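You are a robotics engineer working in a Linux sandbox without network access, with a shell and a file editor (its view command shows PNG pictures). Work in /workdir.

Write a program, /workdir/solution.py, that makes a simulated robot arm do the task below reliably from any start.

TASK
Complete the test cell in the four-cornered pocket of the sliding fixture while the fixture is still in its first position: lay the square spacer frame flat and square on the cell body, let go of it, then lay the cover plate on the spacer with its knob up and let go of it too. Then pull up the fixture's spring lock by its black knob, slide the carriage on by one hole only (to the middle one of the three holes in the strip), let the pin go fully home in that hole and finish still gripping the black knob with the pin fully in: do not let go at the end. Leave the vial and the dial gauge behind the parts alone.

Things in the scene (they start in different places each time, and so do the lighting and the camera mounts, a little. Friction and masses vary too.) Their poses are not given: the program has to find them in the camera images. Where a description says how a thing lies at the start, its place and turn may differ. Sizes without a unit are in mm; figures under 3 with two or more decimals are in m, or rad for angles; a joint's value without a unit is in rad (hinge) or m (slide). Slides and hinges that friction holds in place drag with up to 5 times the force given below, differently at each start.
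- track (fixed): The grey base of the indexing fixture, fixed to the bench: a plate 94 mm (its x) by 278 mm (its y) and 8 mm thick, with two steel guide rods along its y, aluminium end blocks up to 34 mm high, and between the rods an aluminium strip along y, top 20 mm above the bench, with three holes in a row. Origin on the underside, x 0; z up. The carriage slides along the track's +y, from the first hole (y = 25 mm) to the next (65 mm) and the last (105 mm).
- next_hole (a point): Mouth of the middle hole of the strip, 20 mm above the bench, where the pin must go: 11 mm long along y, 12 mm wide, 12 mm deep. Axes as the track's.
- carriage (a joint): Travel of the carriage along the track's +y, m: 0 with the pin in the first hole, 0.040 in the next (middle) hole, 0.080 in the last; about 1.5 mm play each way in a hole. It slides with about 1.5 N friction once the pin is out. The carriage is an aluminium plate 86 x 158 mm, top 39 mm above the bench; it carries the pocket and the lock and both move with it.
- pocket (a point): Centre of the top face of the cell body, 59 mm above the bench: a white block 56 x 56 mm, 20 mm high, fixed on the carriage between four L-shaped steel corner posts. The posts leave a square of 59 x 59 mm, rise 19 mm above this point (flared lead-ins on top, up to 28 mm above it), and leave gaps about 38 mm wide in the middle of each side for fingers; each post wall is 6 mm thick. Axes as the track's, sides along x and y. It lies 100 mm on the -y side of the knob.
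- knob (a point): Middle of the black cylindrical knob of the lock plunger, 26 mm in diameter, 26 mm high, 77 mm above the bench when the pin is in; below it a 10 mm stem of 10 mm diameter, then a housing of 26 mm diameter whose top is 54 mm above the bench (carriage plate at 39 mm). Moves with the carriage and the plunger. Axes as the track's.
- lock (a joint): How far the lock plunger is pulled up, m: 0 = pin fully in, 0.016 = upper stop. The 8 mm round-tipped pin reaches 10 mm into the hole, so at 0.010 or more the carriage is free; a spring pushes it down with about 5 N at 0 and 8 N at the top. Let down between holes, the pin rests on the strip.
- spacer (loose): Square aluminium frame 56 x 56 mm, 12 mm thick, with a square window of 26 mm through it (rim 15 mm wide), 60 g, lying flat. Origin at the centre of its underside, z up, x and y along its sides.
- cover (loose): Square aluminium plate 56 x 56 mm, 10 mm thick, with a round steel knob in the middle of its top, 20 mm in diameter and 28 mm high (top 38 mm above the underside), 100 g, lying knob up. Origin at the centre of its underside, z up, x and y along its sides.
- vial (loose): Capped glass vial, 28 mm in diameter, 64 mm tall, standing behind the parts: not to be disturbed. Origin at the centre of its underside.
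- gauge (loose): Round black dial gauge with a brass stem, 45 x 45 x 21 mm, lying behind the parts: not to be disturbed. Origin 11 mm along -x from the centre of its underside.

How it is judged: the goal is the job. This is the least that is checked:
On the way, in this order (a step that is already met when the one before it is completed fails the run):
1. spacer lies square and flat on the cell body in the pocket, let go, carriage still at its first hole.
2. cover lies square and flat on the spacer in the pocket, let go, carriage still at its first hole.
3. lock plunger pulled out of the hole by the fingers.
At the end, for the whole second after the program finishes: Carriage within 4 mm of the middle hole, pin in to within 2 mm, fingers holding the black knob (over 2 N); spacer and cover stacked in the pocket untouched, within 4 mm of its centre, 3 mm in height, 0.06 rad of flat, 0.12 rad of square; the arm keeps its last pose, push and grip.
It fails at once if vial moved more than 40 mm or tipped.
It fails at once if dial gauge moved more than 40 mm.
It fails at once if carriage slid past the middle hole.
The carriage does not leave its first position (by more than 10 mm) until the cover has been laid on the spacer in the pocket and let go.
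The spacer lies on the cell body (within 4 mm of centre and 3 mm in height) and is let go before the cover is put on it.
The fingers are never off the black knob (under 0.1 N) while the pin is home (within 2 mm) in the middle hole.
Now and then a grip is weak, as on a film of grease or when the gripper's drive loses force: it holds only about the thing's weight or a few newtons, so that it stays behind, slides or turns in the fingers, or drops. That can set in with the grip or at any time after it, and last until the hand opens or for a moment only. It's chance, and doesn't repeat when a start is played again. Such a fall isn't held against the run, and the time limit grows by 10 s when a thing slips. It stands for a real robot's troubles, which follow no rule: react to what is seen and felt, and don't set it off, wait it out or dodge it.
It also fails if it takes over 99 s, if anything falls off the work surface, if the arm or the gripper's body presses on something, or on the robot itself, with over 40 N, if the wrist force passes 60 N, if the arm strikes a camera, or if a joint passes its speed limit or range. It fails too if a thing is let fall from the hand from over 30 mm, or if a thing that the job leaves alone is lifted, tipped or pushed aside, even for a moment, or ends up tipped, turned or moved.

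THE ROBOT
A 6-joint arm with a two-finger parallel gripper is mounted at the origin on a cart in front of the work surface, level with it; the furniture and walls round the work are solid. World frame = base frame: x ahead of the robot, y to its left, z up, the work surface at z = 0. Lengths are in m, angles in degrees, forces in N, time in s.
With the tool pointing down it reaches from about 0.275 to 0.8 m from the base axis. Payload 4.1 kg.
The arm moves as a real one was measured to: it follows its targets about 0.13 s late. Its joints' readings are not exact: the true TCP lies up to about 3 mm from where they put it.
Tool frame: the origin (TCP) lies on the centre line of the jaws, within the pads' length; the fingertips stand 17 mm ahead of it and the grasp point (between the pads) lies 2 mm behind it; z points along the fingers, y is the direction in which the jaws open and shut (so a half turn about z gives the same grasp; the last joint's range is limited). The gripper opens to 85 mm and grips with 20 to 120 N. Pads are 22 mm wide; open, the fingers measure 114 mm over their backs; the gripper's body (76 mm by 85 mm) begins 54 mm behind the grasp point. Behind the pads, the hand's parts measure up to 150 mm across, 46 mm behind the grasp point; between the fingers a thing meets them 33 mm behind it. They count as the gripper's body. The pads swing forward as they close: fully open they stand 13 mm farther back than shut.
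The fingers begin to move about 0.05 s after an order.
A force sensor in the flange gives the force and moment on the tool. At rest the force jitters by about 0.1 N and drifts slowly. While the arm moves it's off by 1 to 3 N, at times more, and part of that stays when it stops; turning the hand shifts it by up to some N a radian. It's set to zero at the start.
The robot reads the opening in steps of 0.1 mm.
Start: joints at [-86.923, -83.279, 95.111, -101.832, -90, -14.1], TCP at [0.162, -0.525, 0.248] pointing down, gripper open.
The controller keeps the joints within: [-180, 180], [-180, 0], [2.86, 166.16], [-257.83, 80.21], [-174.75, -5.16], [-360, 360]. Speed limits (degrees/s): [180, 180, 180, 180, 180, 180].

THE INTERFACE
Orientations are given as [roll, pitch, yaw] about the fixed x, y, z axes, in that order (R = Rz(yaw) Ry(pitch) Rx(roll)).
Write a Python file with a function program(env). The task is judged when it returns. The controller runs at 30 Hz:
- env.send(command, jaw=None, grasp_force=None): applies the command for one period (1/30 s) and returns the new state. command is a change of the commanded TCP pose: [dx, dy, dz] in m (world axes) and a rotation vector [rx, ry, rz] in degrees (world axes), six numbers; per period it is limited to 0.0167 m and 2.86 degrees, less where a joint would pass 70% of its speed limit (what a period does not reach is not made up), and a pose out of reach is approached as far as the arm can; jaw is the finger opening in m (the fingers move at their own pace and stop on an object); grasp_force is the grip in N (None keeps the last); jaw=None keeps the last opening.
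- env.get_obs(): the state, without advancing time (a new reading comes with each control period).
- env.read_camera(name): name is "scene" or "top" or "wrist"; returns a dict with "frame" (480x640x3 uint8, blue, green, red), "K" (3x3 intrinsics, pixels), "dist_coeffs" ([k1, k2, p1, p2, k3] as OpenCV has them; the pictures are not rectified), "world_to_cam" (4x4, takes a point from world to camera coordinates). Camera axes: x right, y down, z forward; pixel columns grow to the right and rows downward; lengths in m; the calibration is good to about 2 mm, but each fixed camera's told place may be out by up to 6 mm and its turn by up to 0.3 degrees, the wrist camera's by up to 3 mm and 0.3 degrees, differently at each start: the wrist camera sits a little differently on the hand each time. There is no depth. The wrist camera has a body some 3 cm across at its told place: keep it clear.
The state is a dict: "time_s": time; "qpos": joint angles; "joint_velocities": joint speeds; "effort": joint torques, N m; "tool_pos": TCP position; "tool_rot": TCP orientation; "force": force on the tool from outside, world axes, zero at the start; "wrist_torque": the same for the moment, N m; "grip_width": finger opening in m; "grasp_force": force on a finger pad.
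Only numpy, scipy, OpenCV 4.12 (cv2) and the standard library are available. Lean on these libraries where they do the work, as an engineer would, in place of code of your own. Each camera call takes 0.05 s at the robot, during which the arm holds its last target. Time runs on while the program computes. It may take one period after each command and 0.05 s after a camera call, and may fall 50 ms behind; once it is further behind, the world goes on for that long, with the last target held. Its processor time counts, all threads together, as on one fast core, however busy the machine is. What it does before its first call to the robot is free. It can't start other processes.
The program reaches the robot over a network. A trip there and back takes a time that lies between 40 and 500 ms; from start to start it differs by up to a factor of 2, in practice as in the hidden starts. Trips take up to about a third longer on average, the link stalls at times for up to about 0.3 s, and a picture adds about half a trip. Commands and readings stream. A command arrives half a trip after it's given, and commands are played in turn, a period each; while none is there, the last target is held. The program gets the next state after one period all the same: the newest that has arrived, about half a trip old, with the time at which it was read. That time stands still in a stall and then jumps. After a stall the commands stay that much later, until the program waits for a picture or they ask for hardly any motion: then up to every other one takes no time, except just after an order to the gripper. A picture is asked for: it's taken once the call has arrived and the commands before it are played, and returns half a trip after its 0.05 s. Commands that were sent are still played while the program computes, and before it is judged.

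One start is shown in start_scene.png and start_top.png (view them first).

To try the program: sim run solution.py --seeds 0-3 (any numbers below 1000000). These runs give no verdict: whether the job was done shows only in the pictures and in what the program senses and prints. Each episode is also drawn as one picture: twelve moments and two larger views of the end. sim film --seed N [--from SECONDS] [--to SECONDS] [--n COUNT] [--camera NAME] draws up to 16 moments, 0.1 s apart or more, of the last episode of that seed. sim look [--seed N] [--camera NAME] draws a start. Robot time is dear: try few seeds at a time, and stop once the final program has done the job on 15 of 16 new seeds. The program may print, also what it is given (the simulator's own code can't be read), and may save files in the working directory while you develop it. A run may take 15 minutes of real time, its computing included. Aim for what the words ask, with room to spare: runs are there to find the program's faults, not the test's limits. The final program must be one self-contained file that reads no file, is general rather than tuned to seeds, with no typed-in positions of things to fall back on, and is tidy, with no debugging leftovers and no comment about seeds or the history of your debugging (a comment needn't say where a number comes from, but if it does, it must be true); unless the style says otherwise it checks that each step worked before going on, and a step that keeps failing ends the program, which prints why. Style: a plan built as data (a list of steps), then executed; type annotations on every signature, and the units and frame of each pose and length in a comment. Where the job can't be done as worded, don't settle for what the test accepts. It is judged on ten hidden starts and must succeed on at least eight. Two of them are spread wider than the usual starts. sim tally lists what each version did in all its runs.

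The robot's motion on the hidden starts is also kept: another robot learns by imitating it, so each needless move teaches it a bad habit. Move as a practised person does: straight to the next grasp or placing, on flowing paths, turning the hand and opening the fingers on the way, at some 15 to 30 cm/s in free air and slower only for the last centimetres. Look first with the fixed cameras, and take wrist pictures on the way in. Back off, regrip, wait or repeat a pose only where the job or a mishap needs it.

View /workdir/start_scene.png

View /workdir/start_top.png

```bash
cd /workdir; ls -la; sim --help; sim run --help; sim look --help; sim film --help; nproc; python3 -V
```

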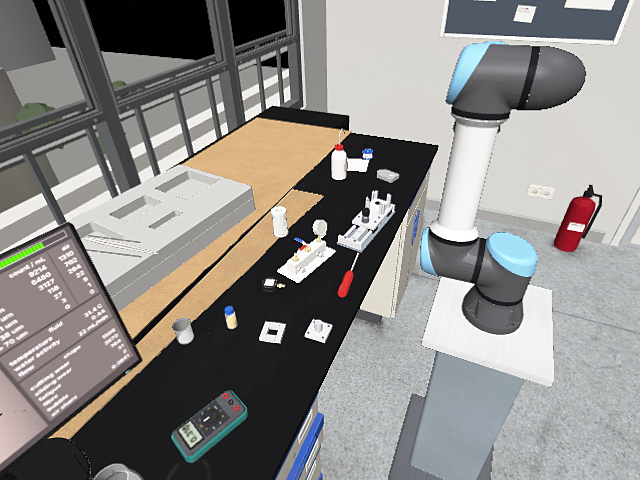

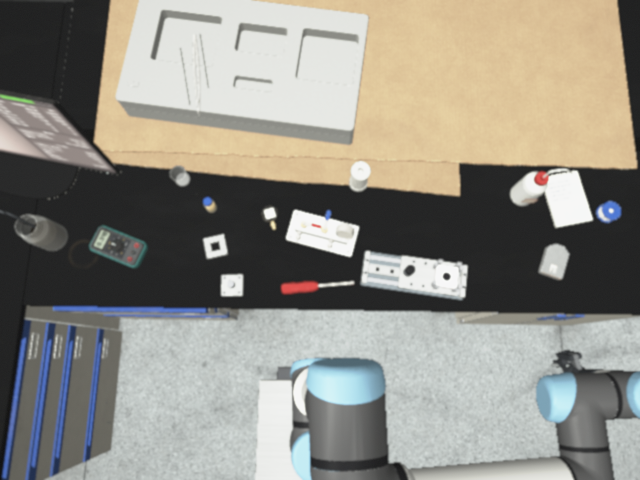

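```text
total 844
drwxr-xr-x  3 agent agent   4096 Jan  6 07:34 .
drwxr-xr-x 23 root  root    4096 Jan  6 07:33 ..
drwxr-xr-x  2 agent agent   4096 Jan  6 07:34 pics
-rw-r--r--  1 agent agent 506026 Jan  1  1970 start_scene.png
-rw-r--r--  1 agent agent 341731 Jan  1  1970 start_top.png
usage: sim [-h] {run,look,film,tally} ...

positional arguments:
  {run,look,film,tally}

options:
  -h, --help            show this help message and exit
usage: sim run [-h] [--seeds SEEDS] [--film] program

positional arguments:
  program

options:
  -h, --help     show this help message and exit
  --seeds SEEDS
  --film
usage: sim look [-h] [--seed SEED] [--camera CAMERA]

options:
  -h, --help       show this help message and exit
  --seed SEED
  --camera CAMERA
usage: sim film [-h] [--seed SEED] [--from START] [--to STOP] [--n N]
                [--camera CAMERA]

options:
  -h, --help       show this help message and exit
  --seed SEED
  --from START
  --to STOP
  --n N
  --camera CAMERA
4
Python 3.13.15
```

```bash
cd /workdir; for s in 0 1 2 3 4 5; do sim look --seed $s --camera top; done; sim look --seed 0 --camera wrist; ls pics; sim tally
cat > probe.py <<'E'
import numpy as np, pickle, time, os
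def program(env):
    o=env.get_obs(); print(o)
    d={}
    for n in ("top","scene","wrist"):
        c=env.read_camera(n); d[n]=c
        print(n,c["K"],c["dist_coeffs"],np.linalg.inv(c["world_to_cam"]),c.keys(), env.get_obs()["time_s"])
    d['obs']=o
    os.makedirs('data',exist_ok=True)
    pickle.dump(d,open('data/s_%d.pkl'%int(time.time()*1000),'wb'))
    for i in range(10):
        print(env.send([0]*6)["time_s"])
E
sim run probe.py --seeds 0; ls data
```

```text
picture: /workdir/pics/look_1.png
picture: /workdir/pics/look_2.png
picture: /workdir/pics/look_3.png
picture: /workdir/pics/look_4.png
picture: /workdir/pics/look_5.png
picture: /workdir/pics/look_6.png
picture: /workdir/pics/look_7.png
look_1.png
look_2.png
look_3.png
look_4.png
look_5.png
look_6.png
look_7.png
no runs yet
seed 0: ran (2.62 s)
  peaks (forces smoothed over 0.04 s; joint_speed as a share of its limit): {'wrist_N': 0.02, 'joint_speed': 0.0}
  printed:
    {'time_s': 0.0, 'qpos': array([ -86.9234271 ,  -83.27941552,   95.11145236, -101.83155975,
            -90.00021046,  -14.1009497 ]), 'joint_velocities': array([ 0.05015288, -0.07376472, -0.17214621, -0.04610182, -0.15296331,
            0.00722022]), 'effort': array([ 3.13253736e-03, -2.80058802e+01, -2.26836028e+01, -2.51852885e+00,
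            7.82349139e-04,  1.51523506e-03]), 'tool_pos': array([ 0.16243409, -0.52544511,  0.24830186]), 'tool_rot': array([ 1.79999912e+02,  5.13988903e-04, -7.28224774e+01]), 'force': array([0., 0., 0.]), 'wrist_torque': array([-4.54392508e-05, -6.39344776e-04,  3.86746304e-04]), 'grasp_force': 0.0, 'grip_width': 0.085396}
    top [[503.4462399    0.         324.18598081]
     [  0.         503.4462399  246.00959634]
     [  0.           0.           1.        ]] [0.00814689 0.         0.         0.         0.        ] [[-4.18357115e-03 -9.76630004e-01  2.14886793e-01  2.37500593e-01]
     [-9.99990668e-01  3.85422599e-03 -1.95162933e-03  3.31648787e-03]
     [ 1.07779750e-03 -2.14892953e-01 -9.76637014e-01  1.35889070e+00]
     [ 0.00000000e+00  0.00000000e+00  0.00000000e+00  1.00000000e+00]] dict_keys(['frame', 'K', 'dist_coeffs', 'world_to_cam']) 0.2167
    scene [[391.04473299   0.         319.54312561]
     [  0.         391.04473299 237.37649611]
     [  0.           0.           1.        ]] [0.00759025 0.         0.         0.         0.        ] [[-0.91933914 -0.22713232  0.32128873  0.10943601]
     [-0.39297707  0.57073557 -0.72099232  0.81559936]
     [-0.01961025 -0.78909557 -0.61395735  0.78973857]
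     [ 0.          0.          0.          1.        ]] dict_keys(['frame', 'K', 'dist_coeffs', 'world_to_cam']) 0.5167
    wrist [[371.18255632   0.         318.68051622]
     [  0.         371.18255632 242.28329827]
     [  0.           0.           1.        ]] [-0.07050643  0.          0.          0.          0.        ] [[-0.95520948 -0.28364619 -0.08437825  0.18636759]
     [-0.29592822  0.91443546  0.27610557 -0.59370007]
     [-0.00115783  0.28870857 -0.95741633  0.37403545]
     [ 0.          0.          0.          1.        ]] dict_keys(['frame', 'K', 'dist_coeffs', 'world_to_cam']) 0.8167
    0.85
    0.8833
    0.9167
    0.95
    0.9833
    1.0167
    1.05
    1.0833
    1.1167
    1.15
seed 0 drawn, picture: /workdir/pics/film_1_0.png
1 run
s_1799220876435.pkl
```

```bash
cd /workdir; python3 -c "
import cv2,numpy as np
I=[cv2.imread(f'pics/look_{i}.png') for i in range(1,8)]
print([i.shape for i in I])
cv2.imwrite('m.png',np.vstack([np.hstack(I[0:2]),np.hstack(I[2:4]),np.hstack(I[4:6])]))"
```

View /workdir/m.png

View /workdir/pics/look_7.png

View /workdir/pics/film_1_0.png

```text
[(480, 640, 3), (480, 640, 3), (480, 640, 3), (480, 640, 3), (480, 640, 3), (480, 640, 3), (480, 640, 3)]
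```

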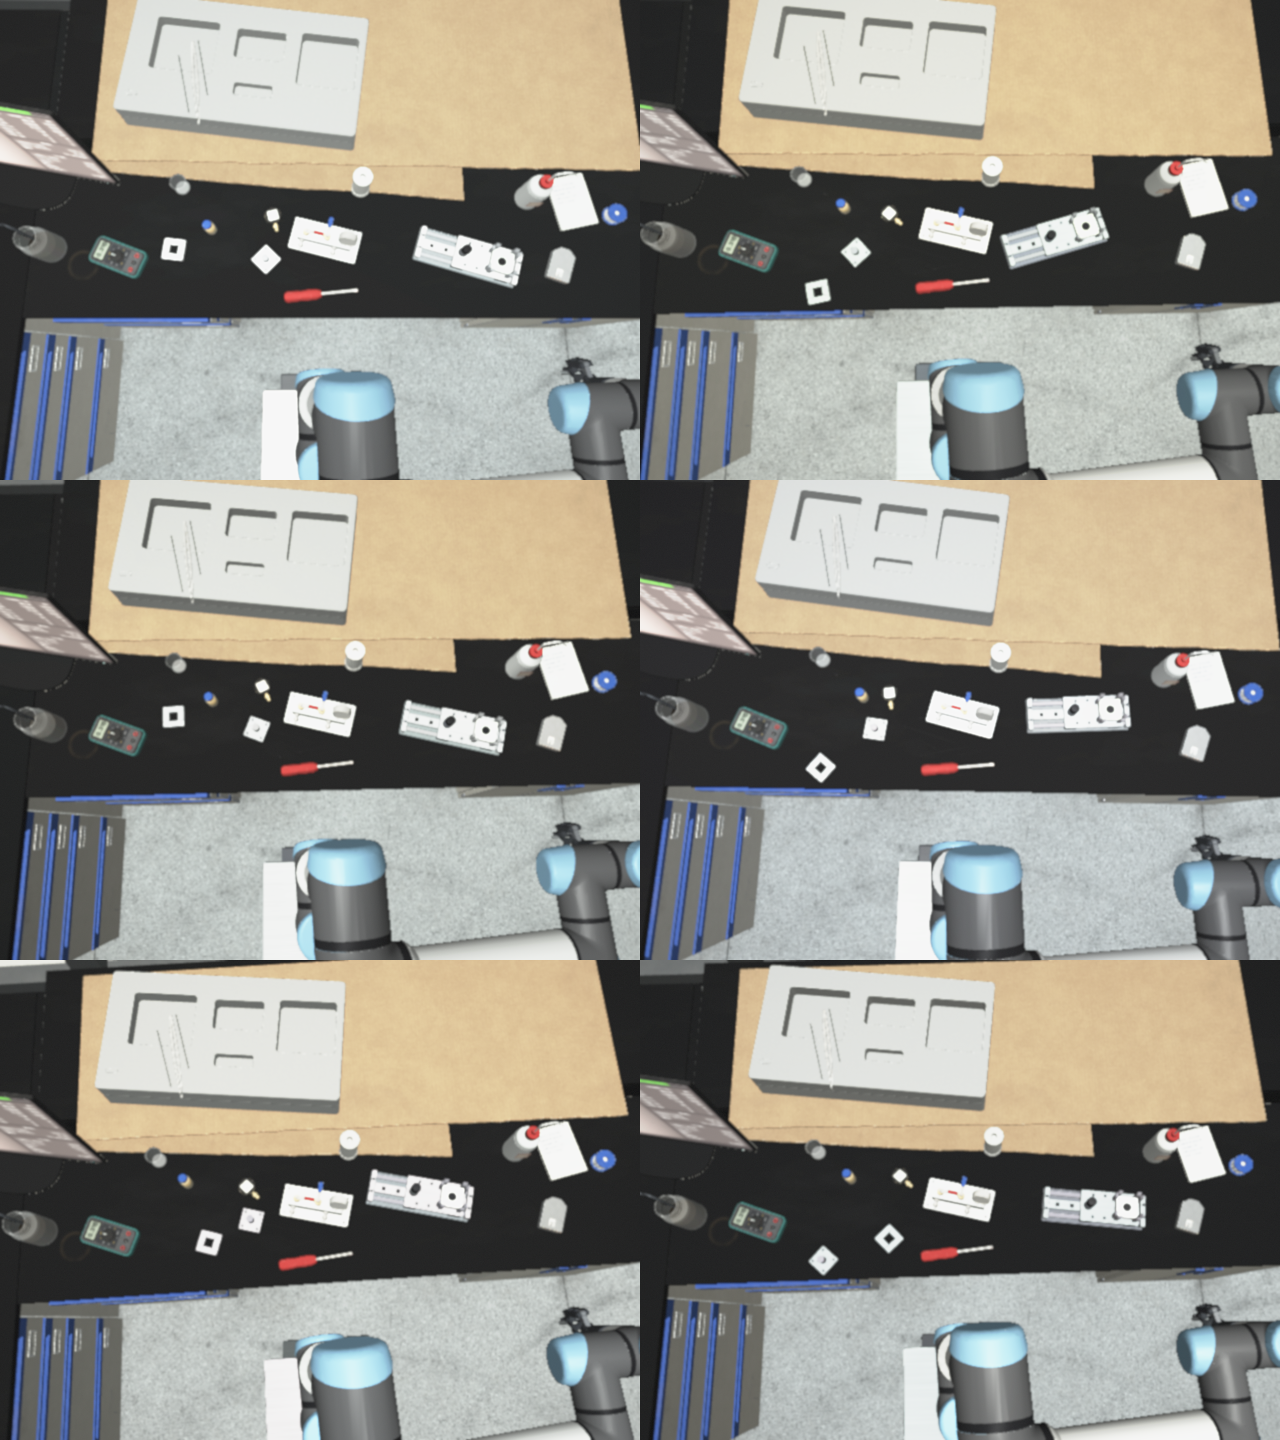

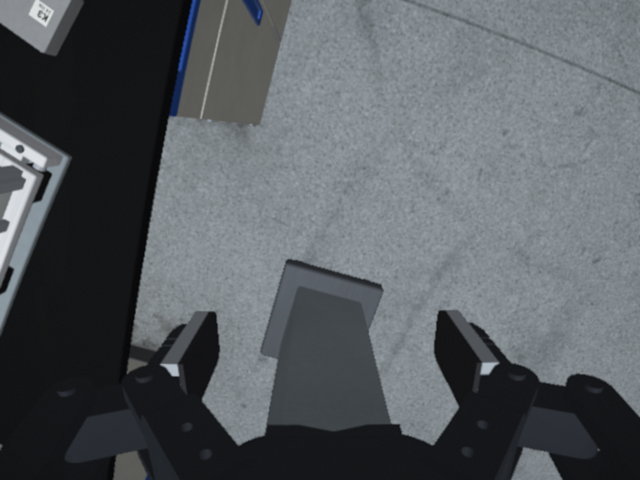

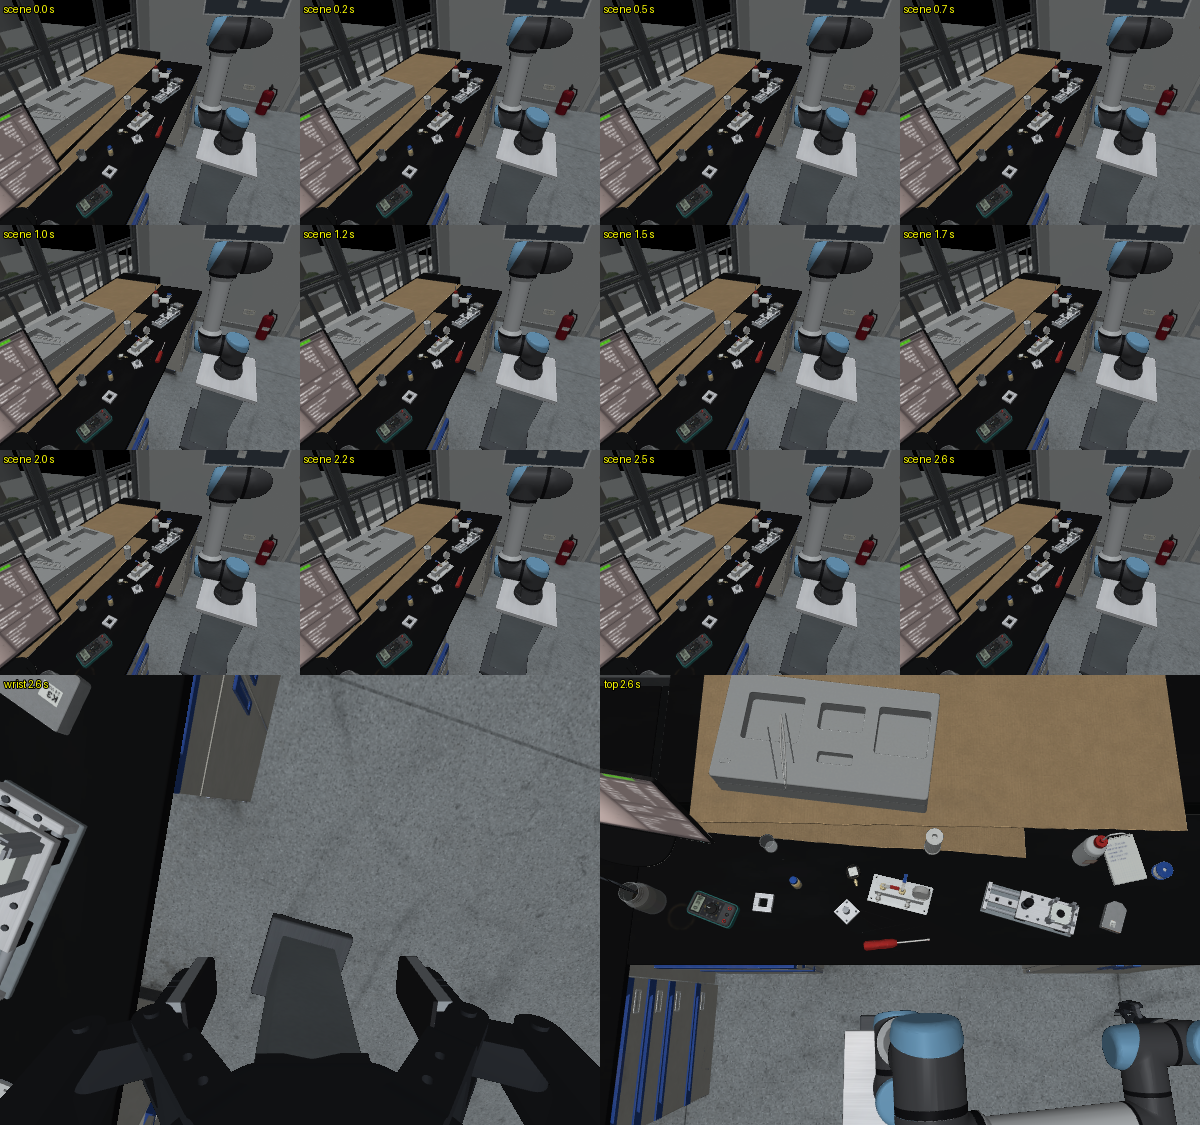

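```bash
cd /workdir; cat > v.py <<'E'
import pickle,glob,cv2,numpy as np
d=pickle.load(open(glob.glob('data/s_*')[0],'rb'))
c=d['top']
def bp(u,v,z):
    T=np.linalg.inv(c['world_to_cam']); r=T[:3,:3]@np.linalg.inv(c['K'])@[u,v,1]; return T[:3,3]+r*(z-T[2,3])/r[2]
print(bp(173.5,249,.012),bp(266,259,.01),bp(502,261,.059),bp(466,250,.09),bp(320,317,0),bp(325,240,0),bp(320,293,0))
cv2.imwrite('m.png',np.vstack([cv2.resize(c['frame'][170:320,140:380],None,fx=5,fy=5,interpolation=cv2.INTER_CUBIC),cv2.resize(c['frame'][170:320,380:620],None,fx=5,fy=5,interpolation=cv2.INTER_CUBIC)]))
E
python3 v.py
```

View /workdir/m.png

```text
[0.52710574 0.41276258 0.012     ] [0.49864011 0.15947823 0.01      ] [ 0.48133813 -0.4663261   0.059     ] [ 0.50471972 -0.36462851  0.09      ] [0.34169398 0.01263681 0.        ] [ 0.5535357 -0.001726   0.       ] [0.40624048 0.0124821  0.        ]
```

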